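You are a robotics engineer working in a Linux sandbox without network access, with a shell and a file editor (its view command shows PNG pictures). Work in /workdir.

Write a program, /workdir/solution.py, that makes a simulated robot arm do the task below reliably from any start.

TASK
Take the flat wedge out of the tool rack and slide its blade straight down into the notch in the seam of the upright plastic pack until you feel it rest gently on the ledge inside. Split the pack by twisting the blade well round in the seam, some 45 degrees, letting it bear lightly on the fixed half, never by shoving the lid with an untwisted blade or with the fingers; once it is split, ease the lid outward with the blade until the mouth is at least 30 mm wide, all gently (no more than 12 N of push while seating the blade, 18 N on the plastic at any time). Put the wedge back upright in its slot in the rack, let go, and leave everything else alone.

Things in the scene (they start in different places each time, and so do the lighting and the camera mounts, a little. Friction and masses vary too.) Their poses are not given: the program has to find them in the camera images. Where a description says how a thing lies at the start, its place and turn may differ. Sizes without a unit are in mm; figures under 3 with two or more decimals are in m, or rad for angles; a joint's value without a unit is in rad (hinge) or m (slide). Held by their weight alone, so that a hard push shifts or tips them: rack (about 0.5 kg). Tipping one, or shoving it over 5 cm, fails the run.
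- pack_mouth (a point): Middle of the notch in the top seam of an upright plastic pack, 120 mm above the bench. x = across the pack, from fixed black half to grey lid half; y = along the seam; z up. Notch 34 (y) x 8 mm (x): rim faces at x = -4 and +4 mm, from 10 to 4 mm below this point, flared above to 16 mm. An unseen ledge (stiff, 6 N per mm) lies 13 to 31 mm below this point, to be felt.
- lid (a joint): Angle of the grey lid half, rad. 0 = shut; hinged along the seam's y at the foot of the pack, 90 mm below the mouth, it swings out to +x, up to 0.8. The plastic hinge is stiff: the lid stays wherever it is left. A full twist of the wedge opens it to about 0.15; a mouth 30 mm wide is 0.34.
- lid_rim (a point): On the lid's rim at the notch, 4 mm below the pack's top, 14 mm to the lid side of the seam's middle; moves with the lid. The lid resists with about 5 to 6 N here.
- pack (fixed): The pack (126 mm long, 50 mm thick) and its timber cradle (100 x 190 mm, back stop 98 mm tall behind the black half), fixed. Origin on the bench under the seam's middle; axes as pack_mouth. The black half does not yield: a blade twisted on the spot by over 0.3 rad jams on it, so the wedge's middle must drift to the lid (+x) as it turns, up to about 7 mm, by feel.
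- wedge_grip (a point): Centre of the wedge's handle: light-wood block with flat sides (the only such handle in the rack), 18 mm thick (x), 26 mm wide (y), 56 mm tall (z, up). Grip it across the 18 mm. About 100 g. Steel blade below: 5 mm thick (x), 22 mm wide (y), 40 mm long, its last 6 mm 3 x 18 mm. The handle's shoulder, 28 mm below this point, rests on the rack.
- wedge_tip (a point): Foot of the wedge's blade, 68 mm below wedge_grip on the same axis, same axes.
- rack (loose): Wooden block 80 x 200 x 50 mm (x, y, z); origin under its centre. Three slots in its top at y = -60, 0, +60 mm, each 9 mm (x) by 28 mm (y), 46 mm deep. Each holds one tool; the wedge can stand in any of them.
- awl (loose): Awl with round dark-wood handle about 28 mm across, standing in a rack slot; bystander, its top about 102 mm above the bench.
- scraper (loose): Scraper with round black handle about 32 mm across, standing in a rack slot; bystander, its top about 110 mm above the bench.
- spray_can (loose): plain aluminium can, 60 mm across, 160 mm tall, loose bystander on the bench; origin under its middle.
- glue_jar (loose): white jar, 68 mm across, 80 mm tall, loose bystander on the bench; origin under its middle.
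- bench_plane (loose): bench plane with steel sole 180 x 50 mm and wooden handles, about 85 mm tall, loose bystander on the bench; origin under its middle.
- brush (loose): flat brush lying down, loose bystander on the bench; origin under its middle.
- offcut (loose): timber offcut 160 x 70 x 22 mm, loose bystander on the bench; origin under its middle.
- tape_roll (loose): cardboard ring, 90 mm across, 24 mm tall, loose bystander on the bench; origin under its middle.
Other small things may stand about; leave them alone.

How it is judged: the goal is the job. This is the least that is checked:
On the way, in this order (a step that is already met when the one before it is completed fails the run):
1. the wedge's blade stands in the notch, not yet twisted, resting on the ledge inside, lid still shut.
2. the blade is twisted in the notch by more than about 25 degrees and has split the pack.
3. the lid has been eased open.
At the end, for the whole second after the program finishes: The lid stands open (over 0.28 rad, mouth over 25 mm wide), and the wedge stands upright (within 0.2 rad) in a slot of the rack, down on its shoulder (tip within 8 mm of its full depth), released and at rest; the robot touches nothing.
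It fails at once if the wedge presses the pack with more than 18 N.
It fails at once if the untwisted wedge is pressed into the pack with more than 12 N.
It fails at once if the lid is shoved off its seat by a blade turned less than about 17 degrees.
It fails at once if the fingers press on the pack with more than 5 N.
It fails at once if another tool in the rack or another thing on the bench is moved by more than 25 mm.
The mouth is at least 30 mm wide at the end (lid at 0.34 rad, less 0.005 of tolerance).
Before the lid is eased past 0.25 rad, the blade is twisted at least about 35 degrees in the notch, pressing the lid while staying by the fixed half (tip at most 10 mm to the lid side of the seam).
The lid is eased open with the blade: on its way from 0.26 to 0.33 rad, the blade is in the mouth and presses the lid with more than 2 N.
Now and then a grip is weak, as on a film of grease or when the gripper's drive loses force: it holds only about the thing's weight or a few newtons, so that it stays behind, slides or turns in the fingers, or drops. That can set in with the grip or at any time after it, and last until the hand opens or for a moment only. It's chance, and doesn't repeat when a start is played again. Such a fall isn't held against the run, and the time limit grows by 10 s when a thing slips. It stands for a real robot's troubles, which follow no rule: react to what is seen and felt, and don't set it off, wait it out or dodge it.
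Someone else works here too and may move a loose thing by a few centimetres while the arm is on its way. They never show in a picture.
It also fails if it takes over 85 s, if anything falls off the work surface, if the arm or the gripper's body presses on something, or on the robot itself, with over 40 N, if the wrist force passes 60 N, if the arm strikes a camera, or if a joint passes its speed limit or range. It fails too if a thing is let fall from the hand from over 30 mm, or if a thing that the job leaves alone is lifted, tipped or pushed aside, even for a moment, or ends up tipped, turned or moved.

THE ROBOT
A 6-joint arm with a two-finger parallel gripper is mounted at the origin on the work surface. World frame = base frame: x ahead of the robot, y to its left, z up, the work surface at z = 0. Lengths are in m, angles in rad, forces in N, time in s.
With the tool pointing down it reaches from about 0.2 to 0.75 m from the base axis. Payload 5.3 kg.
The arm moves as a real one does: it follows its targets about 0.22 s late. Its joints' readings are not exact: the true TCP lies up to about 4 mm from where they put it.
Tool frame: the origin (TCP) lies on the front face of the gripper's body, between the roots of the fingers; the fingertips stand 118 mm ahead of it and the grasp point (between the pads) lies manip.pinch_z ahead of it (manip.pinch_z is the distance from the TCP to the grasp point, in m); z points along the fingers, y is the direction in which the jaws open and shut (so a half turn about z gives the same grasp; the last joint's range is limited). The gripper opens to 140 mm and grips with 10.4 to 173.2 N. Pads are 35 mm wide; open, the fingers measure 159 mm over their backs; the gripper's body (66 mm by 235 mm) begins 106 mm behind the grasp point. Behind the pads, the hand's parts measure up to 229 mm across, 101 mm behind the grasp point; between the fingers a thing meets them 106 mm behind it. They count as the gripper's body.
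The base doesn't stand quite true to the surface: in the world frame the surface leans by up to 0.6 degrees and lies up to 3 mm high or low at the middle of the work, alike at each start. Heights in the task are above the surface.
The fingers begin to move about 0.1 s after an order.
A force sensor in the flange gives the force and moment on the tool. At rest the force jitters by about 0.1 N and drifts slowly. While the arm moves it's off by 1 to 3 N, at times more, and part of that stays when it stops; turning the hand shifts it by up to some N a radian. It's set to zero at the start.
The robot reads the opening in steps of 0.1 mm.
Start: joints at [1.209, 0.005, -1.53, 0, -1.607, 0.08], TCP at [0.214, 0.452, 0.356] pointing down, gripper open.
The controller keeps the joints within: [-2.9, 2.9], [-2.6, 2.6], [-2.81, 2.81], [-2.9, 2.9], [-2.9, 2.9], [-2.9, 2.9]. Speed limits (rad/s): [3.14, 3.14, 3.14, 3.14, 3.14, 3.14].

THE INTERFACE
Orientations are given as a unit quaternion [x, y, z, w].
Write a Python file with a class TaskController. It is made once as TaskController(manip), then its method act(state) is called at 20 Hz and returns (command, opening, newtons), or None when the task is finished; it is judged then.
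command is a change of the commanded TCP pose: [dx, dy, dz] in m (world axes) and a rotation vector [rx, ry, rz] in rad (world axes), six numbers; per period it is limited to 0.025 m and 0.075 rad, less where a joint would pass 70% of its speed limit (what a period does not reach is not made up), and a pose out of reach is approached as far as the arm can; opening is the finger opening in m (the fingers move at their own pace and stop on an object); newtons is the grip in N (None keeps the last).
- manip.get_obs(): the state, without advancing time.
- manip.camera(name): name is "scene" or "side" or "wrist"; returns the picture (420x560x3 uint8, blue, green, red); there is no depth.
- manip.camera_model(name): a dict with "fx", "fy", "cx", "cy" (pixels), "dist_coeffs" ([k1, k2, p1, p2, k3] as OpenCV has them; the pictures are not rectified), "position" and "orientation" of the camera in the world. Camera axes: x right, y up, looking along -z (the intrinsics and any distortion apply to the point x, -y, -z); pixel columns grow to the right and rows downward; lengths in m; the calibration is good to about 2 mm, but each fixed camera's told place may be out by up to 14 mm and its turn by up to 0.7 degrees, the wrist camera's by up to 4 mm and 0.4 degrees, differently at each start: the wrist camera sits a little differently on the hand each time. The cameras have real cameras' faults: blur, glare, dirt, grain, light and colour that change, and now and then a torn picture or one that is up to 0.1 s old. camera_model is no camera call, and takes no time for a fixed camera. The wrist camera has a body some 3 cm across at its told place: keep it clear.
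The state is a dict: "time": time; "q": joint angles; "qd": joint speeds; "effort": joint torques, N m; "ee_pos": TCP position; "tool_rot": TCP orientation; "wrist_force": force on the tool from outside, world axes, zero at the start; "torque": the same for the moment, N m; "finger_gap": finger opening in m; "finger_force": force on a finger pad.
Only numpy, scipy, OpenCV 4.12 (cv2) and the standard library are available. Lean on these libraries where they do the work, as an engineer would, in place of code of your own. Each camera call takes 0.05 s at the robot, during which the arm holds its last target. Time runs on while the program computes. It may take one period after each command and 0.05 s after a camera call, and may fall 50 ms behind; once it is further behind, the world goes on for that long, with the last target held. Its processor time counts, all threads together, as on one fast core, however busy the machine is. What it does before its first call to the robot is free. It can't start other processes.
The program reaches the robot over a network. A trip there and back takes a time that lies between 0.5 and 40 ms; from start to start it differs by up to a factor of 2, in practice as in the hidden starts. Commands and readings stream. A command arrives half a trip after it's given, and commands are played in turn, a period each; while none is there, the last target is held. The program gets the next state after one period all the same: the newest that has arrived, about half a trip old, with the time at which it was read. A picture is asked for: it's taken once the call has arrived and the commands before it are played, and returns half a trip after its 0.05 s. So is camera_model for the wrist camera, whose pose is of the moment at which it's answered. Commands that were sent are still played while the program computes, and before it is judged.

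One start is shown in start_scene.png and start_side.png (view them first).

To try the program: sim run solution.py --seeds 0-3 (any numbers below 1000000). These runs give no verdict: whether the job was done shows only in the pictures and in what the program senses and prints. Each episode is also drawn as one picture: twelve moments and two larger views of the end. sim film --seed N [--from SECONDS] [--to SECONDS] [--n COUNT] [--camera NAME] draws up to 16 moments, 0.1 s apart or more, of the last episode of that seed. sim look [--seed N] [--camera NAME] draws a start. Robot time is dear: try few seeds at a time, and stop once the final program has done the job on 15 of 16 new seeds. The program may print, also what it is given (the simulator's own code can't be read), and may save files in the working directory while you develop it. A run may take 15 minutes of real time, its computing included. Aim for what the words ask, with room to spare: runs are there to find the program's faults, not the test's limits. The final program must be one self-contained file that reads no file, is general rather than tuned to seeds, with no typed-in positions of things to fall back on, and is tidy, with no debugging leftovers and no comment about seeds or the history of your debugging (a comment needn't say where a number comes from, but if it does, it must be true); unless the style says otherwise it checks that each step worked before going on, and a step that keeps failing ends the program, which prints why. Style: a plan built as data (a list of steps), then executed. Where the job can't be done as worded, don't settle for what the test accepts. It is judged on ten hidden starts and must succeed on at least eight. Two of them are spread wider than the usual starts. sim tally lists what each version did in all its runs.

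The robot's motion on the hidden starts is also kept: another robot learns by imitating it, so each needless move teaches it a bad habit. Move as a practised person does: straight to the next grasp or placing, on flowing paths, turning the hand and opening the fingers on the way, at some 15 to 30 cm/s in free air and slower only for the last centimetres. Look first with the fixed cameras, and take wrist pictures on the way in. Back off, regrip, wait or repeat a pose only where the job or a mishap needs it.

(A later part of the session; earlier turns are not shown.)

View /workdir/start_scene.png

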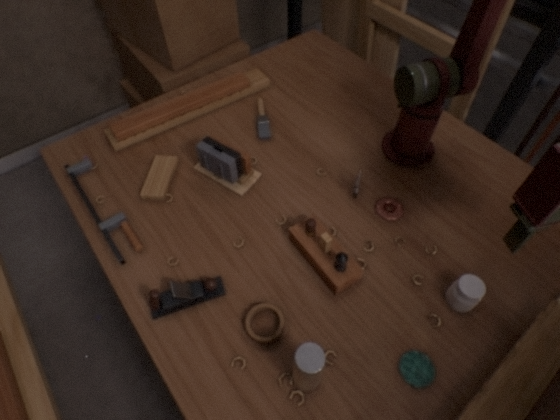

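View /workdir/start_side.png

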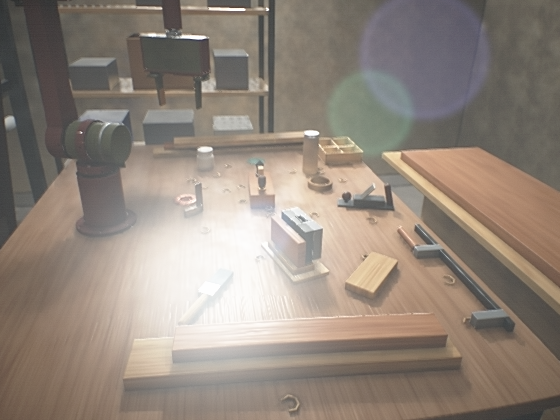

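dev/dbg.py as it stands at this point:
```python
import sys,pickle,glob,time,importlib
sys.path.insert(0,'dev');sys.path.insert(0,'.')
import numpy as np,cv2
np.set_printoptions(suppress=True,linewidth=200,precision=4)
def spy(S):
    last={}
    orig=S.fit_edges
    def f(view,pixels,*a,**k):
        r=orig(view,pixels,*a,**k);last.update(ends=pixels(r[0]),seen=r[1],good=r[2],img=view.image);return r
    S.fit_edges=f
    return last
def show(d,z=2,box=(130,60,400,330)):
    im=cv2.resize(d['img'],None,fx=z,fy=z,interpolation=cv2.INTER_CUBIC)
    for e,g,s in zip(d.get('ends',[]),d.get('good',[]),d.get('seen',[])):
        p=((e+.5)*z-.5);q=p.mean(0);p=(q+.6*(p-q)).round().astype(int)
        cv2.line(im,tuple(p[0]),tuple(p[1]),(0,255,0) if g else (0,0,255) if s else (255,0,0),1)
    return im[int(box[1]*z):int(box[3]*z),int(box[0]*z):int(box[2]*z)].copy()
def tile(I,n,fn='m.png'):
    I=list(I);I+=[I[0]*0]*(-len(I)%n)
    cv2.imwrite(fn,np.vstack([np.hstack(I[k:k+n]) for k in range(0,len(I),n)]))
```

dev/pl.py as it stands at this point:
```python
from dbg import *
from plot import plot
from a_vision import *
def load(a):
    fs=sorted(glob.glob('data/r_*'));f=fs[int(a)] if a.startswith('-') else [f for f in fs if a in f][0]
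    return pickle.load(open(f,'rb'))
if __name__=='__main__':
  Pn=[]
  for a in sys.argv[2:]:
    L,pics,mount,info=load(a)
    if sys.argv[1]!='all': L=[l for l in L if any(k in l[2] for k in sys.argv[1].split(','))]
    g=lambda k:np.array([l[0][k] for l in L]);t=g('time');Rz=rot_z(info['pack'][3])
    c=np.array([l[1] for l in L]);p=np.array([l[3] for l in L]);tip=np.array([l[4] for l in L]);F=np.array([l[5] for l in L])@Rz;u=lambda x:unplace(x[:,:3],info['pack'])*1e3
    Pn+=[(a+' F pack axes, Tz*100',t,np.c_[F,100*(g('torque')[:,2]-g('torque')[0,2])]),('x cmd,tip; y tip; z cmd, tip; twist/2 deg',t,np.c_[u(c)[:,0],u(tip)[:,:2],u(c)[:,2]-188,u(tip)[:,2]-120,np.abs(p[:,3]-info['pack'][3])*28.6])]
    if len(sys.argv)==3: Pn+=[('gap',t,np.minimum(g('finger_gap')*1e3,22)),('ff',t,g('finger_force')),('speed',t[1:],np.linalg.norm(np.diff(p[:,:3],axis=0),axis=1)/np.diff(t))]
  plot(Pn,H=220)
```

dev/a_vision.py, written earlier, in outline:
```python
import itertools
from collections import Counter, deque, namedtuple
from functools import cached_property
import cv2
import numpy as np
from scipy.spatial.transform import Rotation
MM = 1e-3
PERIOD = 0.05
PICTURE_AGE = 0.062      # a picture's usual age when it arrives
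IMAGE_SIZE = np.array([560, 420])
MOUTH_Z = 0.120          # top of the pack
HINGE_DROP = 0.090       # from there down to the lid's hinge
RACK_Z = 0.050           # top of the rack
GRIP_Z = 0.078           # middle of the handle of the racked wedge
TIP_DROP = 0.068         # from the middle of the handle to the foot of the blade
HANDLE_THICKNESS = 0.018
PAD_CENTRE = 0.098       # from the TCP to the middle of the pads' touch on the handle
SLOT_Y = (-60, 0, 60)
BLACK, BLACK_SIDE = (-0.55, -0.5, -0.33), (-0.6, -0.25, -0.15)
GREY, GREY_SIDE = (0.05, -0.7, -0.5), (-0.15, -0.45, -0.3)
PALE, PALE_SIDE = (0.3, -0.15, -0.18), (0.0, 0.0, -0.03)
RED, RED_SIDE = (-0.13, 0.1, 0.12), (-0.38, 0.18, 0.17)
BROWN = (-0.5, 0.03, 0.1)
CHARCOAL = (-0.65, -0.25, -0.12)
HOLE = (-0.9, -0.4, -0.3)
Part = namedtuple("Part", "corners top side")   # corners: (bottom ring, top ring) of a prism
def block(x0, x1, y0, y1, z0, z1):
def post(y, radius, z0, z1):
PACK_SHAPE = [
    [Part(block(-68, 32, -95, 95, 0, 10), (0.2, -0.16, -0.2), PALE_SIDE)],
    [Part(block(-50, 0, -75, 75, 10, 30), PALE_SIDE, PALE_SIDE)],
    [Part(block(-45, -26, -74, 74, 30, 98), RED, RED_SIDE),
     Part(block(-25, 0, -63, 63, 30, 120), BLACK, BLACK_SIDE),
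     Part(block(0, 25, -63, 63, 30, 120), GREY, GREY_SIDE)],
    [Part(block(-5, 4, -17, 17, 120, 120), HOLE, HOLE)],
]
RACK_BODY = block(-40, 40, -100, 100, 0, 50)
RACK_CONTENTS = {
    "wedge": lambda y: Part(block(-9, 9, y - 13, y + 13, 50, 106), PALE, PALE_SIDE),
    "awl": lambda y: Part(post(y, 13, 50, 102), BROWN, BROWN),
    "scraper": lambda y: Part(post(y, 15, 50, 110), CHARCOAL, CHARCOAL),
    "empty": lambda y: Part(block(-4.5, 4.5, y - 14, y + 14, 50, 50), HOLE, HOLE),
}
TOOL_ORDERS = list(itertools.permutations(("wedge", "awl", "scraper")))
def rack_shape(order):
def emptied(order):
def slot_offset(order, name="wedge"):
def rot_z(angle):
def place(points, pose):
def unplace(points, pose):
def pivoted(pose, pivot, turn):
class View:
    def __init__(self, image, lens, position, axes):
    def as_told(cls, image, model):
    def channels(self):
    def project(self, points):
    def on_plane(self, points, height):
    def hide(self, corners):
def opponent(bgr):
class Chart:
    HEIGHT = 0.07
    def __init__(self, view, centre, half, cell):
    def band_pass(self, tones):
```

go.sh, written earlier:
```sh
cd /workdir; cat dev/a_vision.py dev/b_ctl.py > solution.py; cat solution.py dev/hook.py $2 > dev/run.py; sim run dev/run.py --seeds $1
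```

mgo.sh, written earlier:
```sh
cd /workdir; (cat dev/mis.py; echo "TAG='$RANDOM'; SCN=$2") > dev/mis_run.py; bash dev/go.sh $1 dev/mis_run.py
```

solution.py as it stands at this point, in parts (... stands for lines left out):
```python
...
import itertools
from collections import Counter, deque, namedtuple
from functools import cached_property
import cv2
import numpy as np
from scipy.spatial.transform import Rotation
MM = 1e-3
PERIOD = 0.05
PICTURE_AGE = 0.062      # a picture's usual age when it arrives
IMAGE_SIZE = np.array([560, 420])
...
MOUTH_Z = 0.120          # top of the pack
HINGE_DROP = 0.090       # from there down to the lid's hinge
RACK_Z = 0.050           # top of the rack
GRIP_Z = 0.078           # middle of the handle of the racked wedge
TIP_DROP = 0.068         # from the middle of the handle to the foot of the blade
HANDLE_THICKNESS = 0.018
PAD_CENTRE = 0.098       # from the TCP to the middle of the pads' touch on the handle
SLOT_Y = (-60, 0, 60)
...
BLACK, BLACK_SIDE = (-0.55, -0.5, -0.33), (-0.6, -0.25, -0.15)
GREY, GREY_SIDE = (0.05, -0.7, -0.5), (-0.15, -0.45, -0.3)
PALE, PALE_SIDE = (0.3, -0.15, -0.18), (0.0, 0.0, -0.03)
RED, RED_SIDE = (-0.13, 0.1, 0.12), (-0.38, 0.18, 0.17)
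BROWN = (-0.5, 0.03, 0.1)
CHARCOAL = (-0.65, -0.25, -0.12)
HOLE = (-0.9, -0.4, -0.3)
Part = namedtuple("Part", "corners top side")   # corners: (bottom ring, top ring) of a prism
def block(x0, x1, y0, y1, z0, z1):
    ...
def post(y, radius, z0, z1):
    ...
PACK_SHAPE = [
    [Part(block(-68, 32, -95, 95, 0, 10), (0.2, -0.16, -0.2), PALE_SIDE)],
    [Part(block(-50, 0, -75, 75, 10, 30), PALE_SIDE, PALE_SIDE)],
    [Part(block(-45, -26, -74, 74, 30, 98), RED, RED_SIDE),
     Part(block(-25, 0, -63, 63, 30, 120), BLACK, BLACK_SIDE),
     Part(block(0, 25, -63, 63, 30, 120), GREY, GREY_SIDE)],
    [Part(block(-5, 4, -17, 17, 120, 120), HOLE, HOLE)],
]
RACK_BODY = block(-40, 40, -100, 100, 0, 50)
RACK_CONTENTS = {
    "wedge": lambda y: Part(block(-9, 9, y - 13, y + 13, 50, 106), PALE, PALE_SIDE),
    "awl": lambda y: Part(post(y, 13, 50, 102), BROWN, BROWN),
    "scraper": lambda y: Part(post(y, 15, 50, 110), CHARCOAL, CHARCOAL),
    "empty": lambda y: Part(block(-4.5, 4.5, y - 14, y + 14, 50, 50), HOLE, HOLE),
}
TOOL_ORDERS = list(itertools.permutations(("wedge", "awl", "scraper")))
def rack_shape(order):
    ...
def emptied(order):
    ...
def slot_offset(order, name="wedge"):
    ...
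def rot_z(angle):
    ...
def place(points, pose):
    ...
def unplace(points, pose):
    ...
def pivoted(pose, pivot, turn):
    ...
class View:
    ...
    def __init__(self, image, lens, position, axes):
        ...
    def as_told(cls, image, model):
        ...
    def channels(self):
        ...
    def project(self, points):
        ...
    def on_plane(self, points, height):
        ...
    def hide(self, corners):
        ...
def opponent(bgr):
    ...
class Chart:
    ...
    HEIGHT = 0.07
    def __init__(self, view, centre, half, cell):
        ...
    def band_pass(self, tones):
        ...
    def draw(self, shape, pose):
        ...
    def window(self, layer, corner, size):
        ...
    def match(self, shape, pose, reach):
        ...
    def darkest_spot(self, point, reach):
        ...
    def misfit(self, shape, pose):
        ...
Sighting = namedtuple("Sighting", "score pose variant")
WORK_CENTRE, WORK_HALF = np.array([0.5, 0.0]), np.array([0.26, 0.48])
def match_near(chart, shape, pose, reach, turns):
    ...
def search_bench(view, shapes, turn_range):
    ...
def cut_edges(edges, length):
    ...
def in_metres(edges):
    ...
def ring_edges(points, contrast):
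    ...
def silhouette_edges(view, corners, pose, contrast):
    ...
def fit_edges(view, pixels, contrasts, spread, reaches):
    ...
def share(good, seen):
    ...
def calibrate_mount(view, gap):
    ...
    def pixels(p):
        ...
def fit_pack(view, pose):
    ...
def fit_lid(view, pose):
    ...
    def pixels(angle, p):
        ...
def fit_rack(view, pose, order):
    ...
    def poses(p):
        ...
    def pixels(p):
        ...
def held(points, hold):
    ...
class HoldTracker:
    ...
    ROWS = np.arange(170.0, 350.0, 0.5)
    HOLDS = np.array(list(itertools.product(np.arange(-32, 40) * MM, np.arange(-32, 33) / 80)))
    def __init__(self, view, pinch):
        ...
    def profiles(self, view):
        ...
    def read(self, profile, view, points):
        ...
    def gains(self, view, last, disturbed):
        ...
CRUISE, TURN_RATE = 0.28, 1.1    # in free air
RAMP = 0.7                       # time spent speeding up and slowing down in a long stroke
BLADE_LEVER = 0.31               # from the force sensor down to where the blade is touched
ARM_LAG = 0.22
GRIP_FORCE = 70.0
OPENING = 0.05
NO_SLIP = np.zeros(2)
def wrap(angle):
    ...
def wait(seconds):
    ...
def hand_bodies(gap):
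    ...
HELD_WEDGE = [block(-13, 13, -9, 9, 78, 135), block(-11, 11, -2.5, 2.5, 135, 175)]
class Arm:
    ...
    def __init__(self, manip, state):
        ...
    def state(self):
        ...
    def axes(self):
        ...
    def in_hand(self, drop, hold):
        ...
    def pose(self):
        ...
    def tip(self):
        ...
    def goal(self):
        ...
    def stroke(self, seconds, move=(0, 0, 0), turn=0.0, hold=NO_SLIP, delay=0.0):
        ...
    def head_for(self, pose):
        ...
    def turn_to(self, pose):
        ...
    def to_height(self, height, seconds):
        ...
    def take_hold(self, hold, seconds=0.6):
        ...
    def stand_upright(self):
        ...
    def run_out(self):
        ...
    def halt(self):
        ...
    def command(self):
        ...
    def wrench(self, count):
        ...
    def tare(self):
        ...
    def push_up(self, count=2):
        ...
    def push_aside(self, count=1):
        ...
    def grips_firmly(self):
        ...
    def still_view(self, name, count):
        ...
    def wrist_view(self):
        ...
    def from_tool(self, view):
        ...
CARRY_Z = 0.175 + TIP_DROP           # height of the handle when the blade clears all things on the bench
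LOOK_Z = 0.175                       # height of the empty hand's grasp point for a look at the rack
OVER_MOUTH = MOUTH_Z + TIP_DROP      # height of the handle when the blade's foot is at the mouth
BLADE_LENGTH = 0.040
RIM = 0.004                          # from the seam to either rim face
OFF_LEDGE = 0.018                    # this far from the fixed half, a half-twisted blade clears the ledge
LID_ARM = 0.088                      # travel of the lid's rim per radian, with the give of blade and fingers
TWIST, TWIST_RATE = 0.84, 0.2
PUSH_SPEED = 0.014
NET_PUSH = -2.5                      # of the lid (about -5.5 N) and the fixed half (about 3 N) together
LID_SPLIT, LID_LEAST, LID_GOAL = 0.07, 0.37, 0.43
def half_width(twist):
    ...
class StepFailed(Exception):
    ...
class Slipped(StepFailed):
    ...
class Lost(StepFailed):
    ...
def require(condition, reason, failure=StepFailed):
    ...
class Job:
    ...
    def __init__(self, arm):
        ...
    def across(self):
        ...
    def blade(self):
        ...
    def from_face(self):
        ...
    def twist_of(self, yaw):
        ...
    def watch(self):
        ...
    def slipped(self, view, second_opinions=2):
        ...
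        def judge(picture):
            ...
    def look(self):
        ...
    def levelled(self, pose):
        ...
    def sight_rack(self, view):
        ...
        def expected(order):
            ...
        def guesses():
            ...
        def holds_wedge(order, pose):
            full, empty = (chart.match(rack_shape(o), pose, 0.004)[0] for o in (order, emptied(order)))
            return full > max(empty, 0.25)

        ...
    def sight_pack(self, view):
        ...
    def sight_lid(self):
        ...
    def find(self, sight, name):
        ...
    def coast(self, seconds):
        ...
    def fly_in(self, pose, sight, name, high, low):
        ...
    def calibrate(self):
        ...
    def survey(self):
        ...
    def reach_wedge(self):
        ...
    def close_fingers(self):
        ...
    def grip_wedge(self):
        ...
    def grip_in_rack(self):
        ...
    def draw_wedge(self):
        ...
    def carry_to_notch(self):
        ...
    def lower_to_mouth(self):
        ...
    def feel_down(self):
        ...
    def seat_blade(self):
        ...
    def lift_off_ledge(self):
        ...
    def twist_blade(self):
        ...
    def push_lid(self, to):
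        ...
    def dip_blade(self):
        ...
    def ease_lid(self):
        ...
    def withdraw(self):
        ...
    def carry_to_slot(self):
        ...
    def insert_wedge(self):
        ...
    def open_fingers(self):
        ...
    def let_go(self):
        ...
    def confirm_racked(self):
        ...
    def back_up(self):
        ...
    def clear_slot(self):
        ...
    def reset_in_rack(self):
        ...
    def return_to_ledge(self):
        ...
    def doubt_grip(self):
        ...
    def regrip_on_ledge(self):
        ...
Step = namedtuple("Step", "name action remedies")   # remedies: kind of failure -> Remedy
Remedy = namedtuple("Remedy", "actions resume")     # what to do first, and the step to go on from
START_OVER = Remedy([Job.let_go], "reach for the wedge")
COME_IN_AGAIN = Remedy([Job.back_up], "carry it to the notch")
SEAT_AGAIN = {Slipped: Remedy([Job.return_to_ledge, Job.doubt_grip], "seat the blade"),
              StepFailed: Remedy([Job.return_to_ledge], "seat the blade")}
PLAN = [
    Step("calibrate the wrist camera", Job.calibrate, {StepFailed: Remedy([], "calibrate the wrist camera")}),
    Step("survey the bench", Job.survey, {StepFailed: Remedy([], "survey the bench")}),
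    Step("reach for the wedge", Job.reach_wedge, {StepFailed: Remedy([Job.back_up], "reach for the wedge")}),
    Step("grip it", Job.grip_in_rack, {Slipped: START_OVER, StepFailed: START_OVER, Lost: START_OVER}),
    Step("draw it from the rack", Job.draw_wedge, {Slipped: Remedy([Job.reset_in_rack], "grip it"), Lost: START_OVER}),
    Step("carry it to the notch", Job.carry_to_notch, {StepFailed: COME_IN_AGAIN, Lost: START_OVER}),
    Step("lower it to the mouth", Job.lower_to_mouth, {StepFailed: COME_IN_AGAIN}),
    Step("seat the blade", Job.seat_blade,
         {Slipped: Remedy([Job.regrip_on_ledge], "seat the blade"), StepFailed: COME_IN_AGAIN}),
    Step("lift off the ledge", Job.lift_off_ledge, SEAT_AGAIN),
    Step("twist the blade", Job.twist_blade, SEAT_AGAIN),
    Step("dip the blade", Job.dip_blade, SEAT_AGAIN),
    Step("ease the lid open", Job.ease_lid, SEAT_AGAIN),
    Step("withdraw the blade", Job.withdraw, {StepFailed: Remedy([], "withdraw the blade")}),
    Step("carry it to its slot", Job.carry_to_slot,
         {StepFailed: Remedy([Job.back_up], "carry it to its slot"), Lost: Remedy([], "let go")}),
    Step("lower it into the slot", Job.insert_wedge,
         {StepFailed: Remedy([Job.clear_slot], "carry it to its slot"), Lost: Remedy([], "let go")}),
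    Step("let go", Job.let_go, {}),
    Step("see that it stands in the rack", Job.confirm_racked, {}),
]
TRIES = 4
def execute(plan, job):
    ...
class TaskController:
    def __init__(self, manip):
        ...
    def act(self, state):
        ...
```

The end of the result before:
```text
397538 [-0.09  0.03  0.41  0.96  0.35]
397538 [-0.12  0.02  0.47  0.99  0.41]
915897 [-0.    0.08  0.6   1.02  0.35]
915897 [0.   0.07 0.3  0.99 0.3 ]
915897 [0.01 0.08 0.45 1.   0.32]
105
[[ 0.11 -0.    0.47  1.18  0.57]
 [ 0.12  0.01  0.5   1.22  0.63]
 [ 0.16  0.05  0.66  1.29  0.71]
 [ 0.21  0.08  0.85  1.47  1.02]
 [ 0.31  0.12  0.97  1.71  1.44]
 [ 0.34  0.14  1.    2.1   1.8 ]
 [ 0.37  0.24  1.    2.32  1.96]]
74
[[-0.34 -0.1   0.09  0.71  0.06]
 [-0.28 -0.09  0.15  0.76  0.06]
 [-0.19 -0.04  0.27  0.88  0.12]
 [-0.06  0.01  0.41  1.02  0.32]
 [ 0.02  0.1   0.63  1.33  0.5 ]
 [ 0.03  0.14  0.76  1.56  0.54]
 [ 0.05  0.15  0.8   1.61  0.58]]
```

```bash
cd /workdir && sed -i 's/return full > max(empty, 0.25)/return full > max(empty + 0.07, 0.25)/' dev/b_ctl.py && cat dev/a_vision.py dev/b_ctl.py > solution.py && awk 'length>120{print FNR": "$0}' solution.py; bash dev/mgo.sh 207-207 "[('carry_to_notch',2.0,.0184,.09,False)]" | cut -c1-200; sim run solution.py --seeds 300-307 | cut -c1-200 | grep -v "printed:"
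```

```text
seed 207: ran (33.4 s, 0.43 s of it while the program computed)
  peaks (forces smoothed over 0.04 s; joint_speed as a share of its limit): {'wrist_N': 8.95, 'joint_speed': 0.3}
  printed:
    0.0 SCENARIO ('carry_to_notch', 2.0, 0.0184, 0.09, False)
    14.6 GAIN 0.234 [0.007 0.   ] True
    14.7 GAIN 0.246 [0.007 0.   ] True
    14.7 GAIN 0.061 [0.007 0.   ] True
    14.7 At 'seat the blade': the grip is not to be trusted; going on from 'seat the blade'.
    16.8 seat_blade [  0.1101   0.673  -22.1697] 0.0 3.125
    21.9 twist_blade [  5.5199   0.3085 -20.6001] 0.123 -0.135
    21.9 dip_blade [  5.5199   0.3085 -20.6001] 0.123 -0.135
    24.3 ease_lid [ 30.3437  -0.4564 -27.3273] 0.417 -2.364
    30.7 in -0.108 [-0.5206  0.9994  0.    ]
    32.0 Done: the lid stands at 0.42 rad and the wedge is back in the rack.
    32.0 162006.pkl r1.0/0.8 r0.9/0.7 p0.8 p0.9 l0.1/0.8 l0.4/0.8 r0.9/1.0 r0.8/0.8 r0.9/0.8
seed 207 drawn, picture: /workdir/pics/film_87_207.png
1 run
seed 300: ran (34.55 s, 0.4 s of it while the program computed)
  peaks (forces smoothed over 0.04 s; joint_speed as a share of its limit): {'wrist_N': 12.21, 'joint_speed': 0.29}
    At 'draw it from the rack': the wedge lags behind the fingers; going on from 'grip it'.
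    Done: the lid stands at 0.42 rad and the wedge is back in the rack.
seed 301: ran (30.75 s, 0.34 s of it while the program computed)
  peaks (forces smoothed over 0.04 s; joint_speed as a share of its limit): {'wrist_N': 7.35, 'joint_speed': 0.41}
    Done: the lid stands at 0.43 rad and the wedge is back in the rack.
seed 302: ran (32.37 s, 0.48 s of it while the program computed)
  peaks (forces smoothed over 0.04 s; joint_speed as a share of its limit): {'wrist_N': 10.79, 'joint_speed': 0.34}
    Done: the lid stands at 0.44 rad and the wedge is back in the rack.
seed 303: ran (33.09 s, 0.41 s of it while the program computed)
  peaks (forces smoothed over 0.04 s; joint_speed as a share of its limit): {'wrist_N': 10.38, 'joint_speed': 0.31}
    Done: the lid stands at 0.42 rad and the wedge is back in the rack.
seed 304: ran (32.45 s, 0.47 s of it while the program computed)
  peaks (forces smoothed over 0.04 s; joint_speed as a share of its limit): {'wrist_N': 10.78, 'joint_speed': 0.23}
    Done: the lid stands at 0.43 rad and the wedge is back in the rack.
seed 305: ran (31.65 s, 0.42 s of it while the program computed)
  peaks (forces smoothed over 0.04 s; joint_speed as a share of its limit): {'wrist_N': 7.48, 'joint_speed': 0.34}
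    Done: the lid stands at 0.43 rad and the wedge is back in the rack.
seed 306: ran (31.42 s, 0.39 s of it while the program computed)
  peaks (forces smoothed over 0.04 s; joint_speed as a share of its limit): {'wrist_N': 10.38, 'joint_speed': 0.32}
    Done: the lid stands at 0.43 rad and the wedge is back in the rack.
seed 307: ran (35.28 s, 0.44 s of it while the program computed)
  peaks (forces smoothed over 0.04 s; joint_speed as a share of its limit): {'wrist_N': 11.2, 'joint_speed': 0.32}
    Done: the lid stands at 0.43 rad and the wedge is back in the rack.
seed 300 drawn, picture: /workdir/pics/film_95_300.png
seed 301 drawn, picture: /workdir/pics/film_95_301.png
seed 302 drawn, picture: /workdir/pics/film_95_302.png
seed 303 drawn, picture: /workdir/pics/film_95_303.png
seed 304 drawn, picture: /workdir/pics/film_95_304.png
seed 305 drawn, picture: /workdir/pics/film_95_305.png
seed 306 drawn, picture: /workdir/pics/film_95_306.png
seed 307 drawn, picture: /workdir/pics/film_95_307.png
8 run
```

```bash
cd /workdir && md5sum solution.py && bash dev/go.sh 308-315 | cut -c1-170 | grep -v "printed:\|dip_blade\|twist_blade"; md5sum solution.py; cat > dev/t22.py <<'E'
from dbg import *
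from pl import load
from a_vision import *
import collections
for a in sys.argv[1:]:
    L,pics,mount,info=load(a);D=collections.defaultdict(float)
    for l in L: D[l[2]]=max(D[l[2]],np.linalg.norm(l[5]))
    tw=max(abs((2*(l[3][3]-info['pack'][3])+np.pi)%(2*np.pi)-np.pi)/2 for l in L if l[2] in('twist_blade','dip_blade'))
    print(a,*['%s %.1f'%(k[:6],D[k]) for k in('lower_to_mouth','seat_blade','lift_off_ledge','twist_blade','dip_blade','ease_lid','withdraw','insert_wedge','let_go')],'twist %.0f'%np.degrees(tw))
E
python3 dev/t22.py -8 -7 -6 -5 -4 -3 -2 -1
```

View /workdir/pics/film_95_300.png

```text
d464341dfdd8115dcf70f1206aeb2372  solution.py
seed 308: ran (32.96 s, 0.56 s of it while the program computed)
  peaks (forces smoothed over 0.04 s; joint_speed as a share of its limit): {'wrist_N': 13.51, 'joint_speed': 0.34}
    13.7 seat_blade [  0.0652  -0.0546 -17.2899] 0.0 4.343
    23.4 ease_lid [ 35.234   -0.2808 -28.4821] 0.445 -2.537
    30.3 in -0.049 [-1.9108 -0.7246  0.    ]
    31.6 Done: the lid stands at 0.44 rad and the wedge is back in the rack.
    31.6 729339.pkl r1.0/0.9 r1.0/0.8 p1.0 p1.0 l0.1/0.9 l0.2/0.8 l0.4/0.8 r0.8/0.8 r0.8/0.6 r0.8/0.8 r0.7/0.8 r0.6/0.8 r0.7/0.8 r0.3/0.7 r0.3/0.7 r0.8/0.8 r0.3/0.6 r0.3/
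seed 309: ran (32.17 s, 0.51 s of it while the program computed)
  peaks (forces smoothed over 0.04 s; joint_speed as a share of its limit): {'wrist_N': 7.93, 'joint_speed': 0.34}
    14.5 seat_blade [  0.2555  -0.0117 -19.1738] 0.0 4.186
    23.7 ease_lid [ 33.3606  -0.1107 -28.7255] 0.44 -1.467
    29.6 in -0.045 [-1.1442  0.4377  0.    ]
    30.9 Done: the lid stands at 0.44 rad and the wedge is back in the rack.
    30.9 729286.pkl r1.0/1.0 r0.7/0.7 r0.7/0.7 r0.7/0.7 p1.0 p1.0 l0.1/1.0 l0.2/0.9 l0.4/1.0 r1.0/0.6 r1.0/0.8 r0.8/0.8
seed 310: ran (34.65 s, 0.38 s of it while the program computed)
  peaks (forces smoothed over 0.04 s; joint_speed as a share of its limit): {'wrist_N': 7.43, 'joint_speed': 0.33}
    17.9 seat_blade [  0.0969   0.6261 -31.7908] 0.0 3.816
    25.4 ease_lid [ 31.4034  -0.5297 -31.6517] 0.439 -1.797
    32.0 in -0.041 [-1.1657  0.5278  0.    ]
    33.4 Done: the lid stands at 0.44 rad and the wedge is back in the rack.
    33.4 729251.pkl r1.0/1.0 r1.0/0.8 p0.9 p1.0 l0.1/0.9 l0.4/0.9 r1.0/0.7 r1.0/0.8 r1.0/0.8
seed 311: ran (33.57 s, 0.67 s of it while the program computed)
  peaks (forces smoothed over 0.04 s; joint_speed as a share of its limit): {'wrist_N': 7.61, 'joint_speed': 0.26}
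    17.3 seat_blade [  0.1357   0.6675 -28.4475] 0.0 3.794
    24.5 ease_lid [ 30.5082   0.4976 -28.1483] 0.445 -2.31
    30.8 in -0.044 [-0.7839  1.0359  0.    ]
    32.1 Done: the lid stands at 0.45 rad and the wedge is back in the rack.
    32.1 729255.pkl r1.0/1.0 r0.9/0.9 p1.0 p1.0 l0.1/0.9 l0.4/0.8 r1.0/0.8 r0.8/0.8 r0.8/0.9 r0.8/0.9 r0.8/0.9
seed 312: ran (34.55 s, 0.53 s of it while the program computed)
  peaks (forces smoothed over 0.04 s; joint_speed as a share of its limit): {'wrist_N': 10.94, 'joint_speed': 0.38}
    17.3 seat_blade [  0.226    0.2527 -24.5438] 0.0 4.187
    24.7 ease_lid [ 31.4545  -0.5083 -26.9463] 0.438 -2.459
    31.9 in -0.044 [-1.5722  1.0919  0.    ]
    33.2 Done: the lid stands at 0.44 rad and the wedge is back in the rack.
    33.2 886386.pkl r0.9/0.6 r0.9/0.8 p0.9 p1.0 l0.1/0.8 l0.4/0.9 r0.9/1.0 r0.7/0.8 r0.7/0.8 r0.7/0.8 r0.7/0.8 r0.7/0.8 r0.4/0.8 r0.4/0.6 r0.4/0.6 r0.5/0.6 r0.4/0.6 r0.3/
seed 313: ran (33.54 s, 0.46 s of it while the program computed)
  peaks (forces smoothed over 0.04 s; joint_speed as a share of its limit): {'wrist_N': 11.38, 'joint_speed': 0.37}
    16.5 seat_blade [  0.1602   0.3681 -23.9297] 0.0 3.164
    24.4 ease_lid [ 31.9968   0.1245 -26.4024] 0.427 -3.212
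    30.9 in -0.055 [-1.6105  0.963   0.    ]
    32.2 Done: the lid stands at 0.43 rad and the wedge is back in the rack.
    32.2 886797.pkl r1.0/0.9 r1.0/0.9 p1.0 p0.9 l0.1/0.8 l0.4/0.9 r1.0/0.0 r1.0/0.0 r1.0/0.8 r1.0/0.6 r1.0/0.9
seed 314: ran (31.91 s, 0.43 s of it while the program computed)
  peaks (forces smoothed over 0.04 s; joint_speed as a share of its limit): {'wrist_N': 9.99, 'joint_speed': 0.23}
    15.2 seat_blade [  0.2033   0.382  -23.0668] 0.0 3.576
    22.7 ease_lid [ 31.1846   0.4202 -26.737 ] 0.433 -1.937
    29.3 in -0.039 [-1.3743 -0.4861  0.    ]
    30.6 Done: the lid stands at 0.43 rad and the wedge is back in the rack.
    30.6 887917.pkl r1.0/1.0 r0.8/0.9 p1.0 p0.8 l0.1/0.9 l0.4/0.8 r0.9/0.6 r0.3/0.8 r1.0/0.6 r1.0/1.0
seed 315: ran (31.1 s, 0.47 s of it while the program computed)
  peaks (forces smoothed over 0.04 s; joint_speed as a share of its limit): {'wrist_N': 11.73, 'joint_speed': 0.36}
    15.0 seat_blade [  0.256   -0.1017 -19.6087] 0.0 4.064
    22.2 ease_lid [ 30.3755  -0.1174 -26.2493] 0.43 2.017
    28.5 in -0.052 [-1.8595  0.7186  0.    ]
    29.8 Done: the lid stands at 0.43 rad and the wedge is back in the rack.
    29.8 890862.pkl r1.0/1.0 r0.9/0.8 p0.9 p0.9 l0.1/1.0 l0.4/1.0 r0.9/0.6 r0.9/0.8 r0.8/0.9
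seed 308 drawn, picture: /workdir/pics/film_103_308.png
seed 309 drawn, picture: /workdir/pics/film_103_309.png
seed 310 drawn, picture: /workdir/pics/film_103_310.png
seed 311 drawn, picture: /workdir/pics/film_103_311.png
seed 312 drawn, picture: /workdir/pics/film_103_312.png
seed 313 drawn, picture: /workdir/pics/film_103_313.png
seed 314 drawn, picture: /workdir/pics/film_103_314.png
seed 315 drawn, picture: /workdir/pics/film_103_315.png
8 run
d464341dfdd8115dcf70f1206aeb2372  solution.py
-8 lower_ 0.5 seat_b 3.8 lift_o 3.9 twist_ 5.2 dip_bl 0.0 ease_l 7.3 withdr 7.4 insert 1.9 let_go 7.8 twist 45
-7 lower_ 0.7 seat_b 3.9 lift_o 4.0 twist_ 5.4 dip_bl 0.0 ease_l 7.9 withdr 7.8 insert 2.0 let_go 10.3 twist 45
-6 lower_ 1.3 seat_b 4.3 lift_o 4.5 twist_ 5.6 dip_bl 6.8 ease_l 7.8 withdr 7.7 insert 2.4 let_go 11.0 twist 48
-5 lower_ 1.2 seat_b 4.7 lift_o 4.7 twist_ 5.2 dip_bl 6.6 ease_l 7.9 withdr 7.8 insert 7.0 let_go 14.8 twist 49
-4 lower_ 0.5 seat_b 4.2 lift_o 4.5 twist_ 4.1 dip_bl 0.0 ease_l 8.2 withdr 7.8 insert 5.7 let_go 12.7 twist 45
-3 lower_ 1.1 seat_b 3.3 lift_o 3.5 twist_ 5.4 dip_bl 0.0 ease_l 7.7 withdr 7.8 insert 6.9 let_go 13.9 twist 45
-2 lower_ 0.9 seat_b 3.7 lift_o 3.9 twist_ 5.2 dip_bl 0.0 ease_l 7.2 withdr 7.1 insert 6.3 let_go 12.3 twist 45
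-1 lower_ 1.3 seat_b 4.2 lift_o 4.3 twist_ 5.2 dip_bl 0.0 ease_l 6.1 withdr 5.8 insert 6.6 let_go 13.6 twist 45
```

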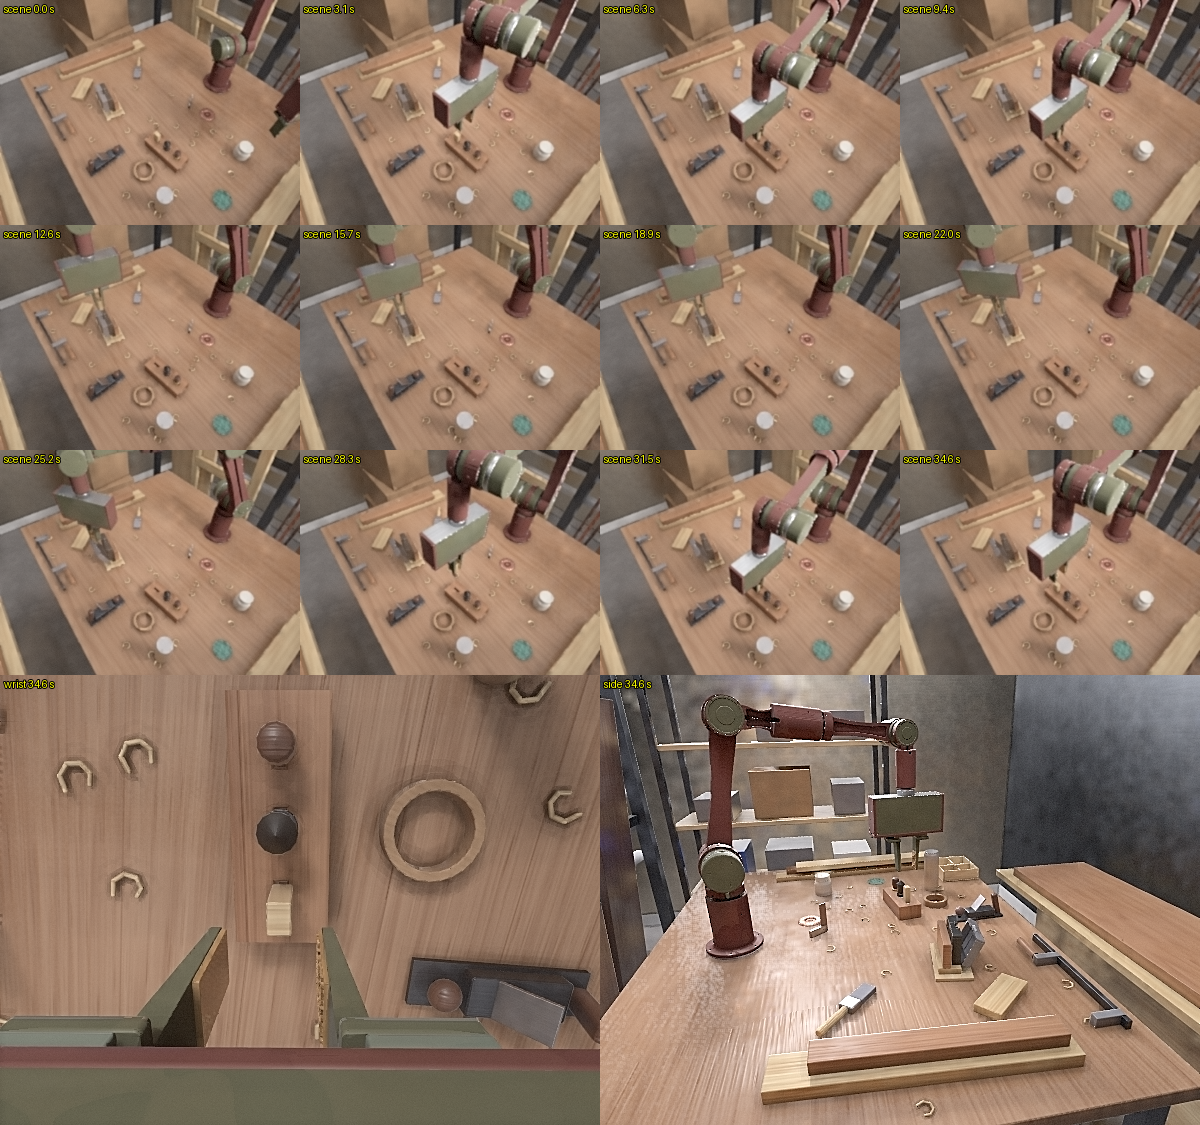

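```bash
cd /workdir && python3 - <<'E'
import cv2,numpy as np
I=[]
for s in range(300,316):
    im=cv2.imread('pics/film_%d_%d.png'%(95 if s<308 else 103,s))
    a=cv2.resize(im[760:1010,150:400],(230,230));b=cv2.resize(im[830:1010,850:1030],(230,230),interpolation=cv2.INTER_CUBIC)
    t=np.hstack([a,b]);cv2.putText(t,str(s),(3,16),0,.6,(0,255,255),2);I.append(t)
cv2.imwrite('m.png',np.vstack([np.hstack(I[k:k+4]) for k in range(0,16,4)]))
E
sim tally | tail -10; md5sum solution.py
```

View /workdir/m.png

```text
version 8, dev/run.py: 4 runs, on seeds 9-12; peak wrist force 48 N, highest fall 18 mm, largest shift of a thing to be left alone 1 mm
version 9, dev/run.py: 4 runs, on seeds 7-10; peak wrist force 14 N, highest fall 16 mm, largest shift of a thing to be left alone 1 mm
version 10, dev/run.py: 16 runs, on seeds 100-115; peak wrist force 13 N, highest fall 21 mm, largest shift of a thing to be left alone 2 mm
version 11, dev/run.py: 4 runs, on seeds 20-23; peak wrist force 11 N, highest fall 16 mm, largest shift of a thing to be left alone 1 mm
version 12, solution.py: 8 runs, on seeds 200-207; peak wrist force 22 N, highest fall 0 mm, largest shift of a thing to be left alone 2 mm
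version 13, dev/run.py: 2 runs, on seeds 206-207; peak wrist force 10 N, highest fall 0 mm, largest shift of a thing to be left alone 1 mm
version 14, dev/run.py: 2 runs, on seeds 206-207; peak wrist force 9 N, highest fall 87 mm, largest shift of a thing to be left alone 1 mm
version 15, dev/run.py: 1 runs, on seeds 207; peak wrist force 9 N, highest fall 2 mm, largest shift of a thing to be left alone 1 mm
version 16, solution.py as it stands: 8 runs, on seeds 300-307; peak wrist force 12 N, highest fall 0 mm, largest shift of a thing to be left alone 1 mm
version 17, dev/run.py: 8 runs, on seeds 308-315; peak wrist force 14 N, highest fall 0 mm, largest shift of a thing to be left alone 2 mm
d464341dfdd8115dcf70f1206aeb2372  solution.py
```

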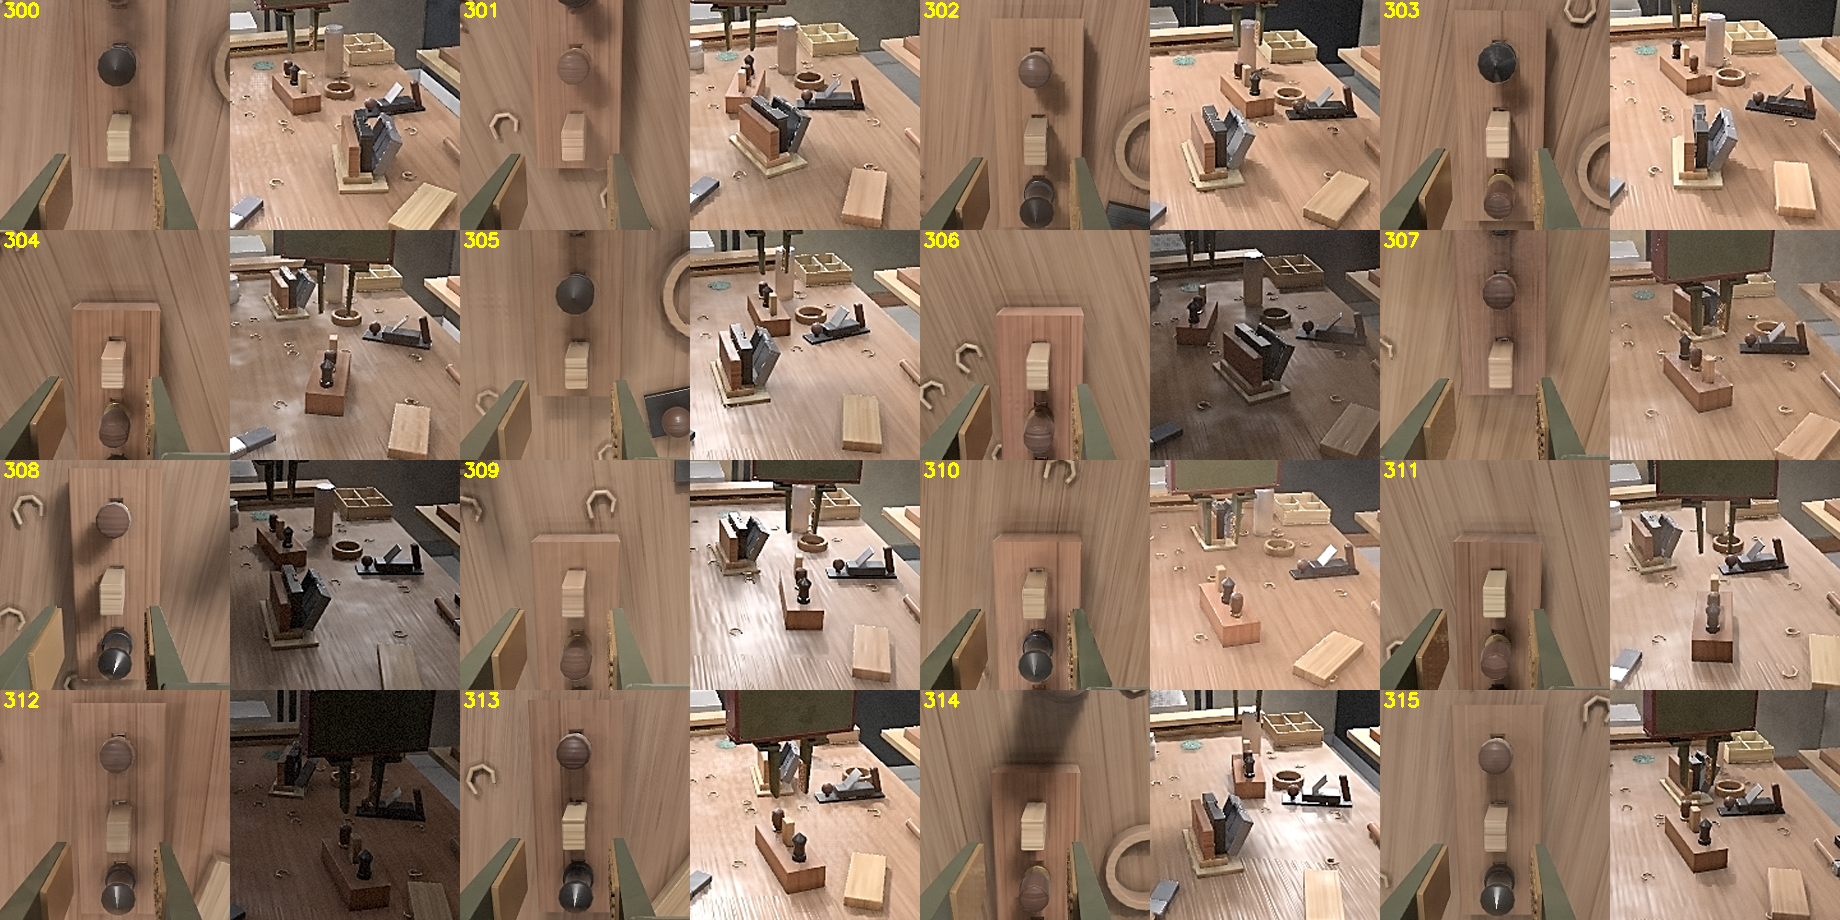

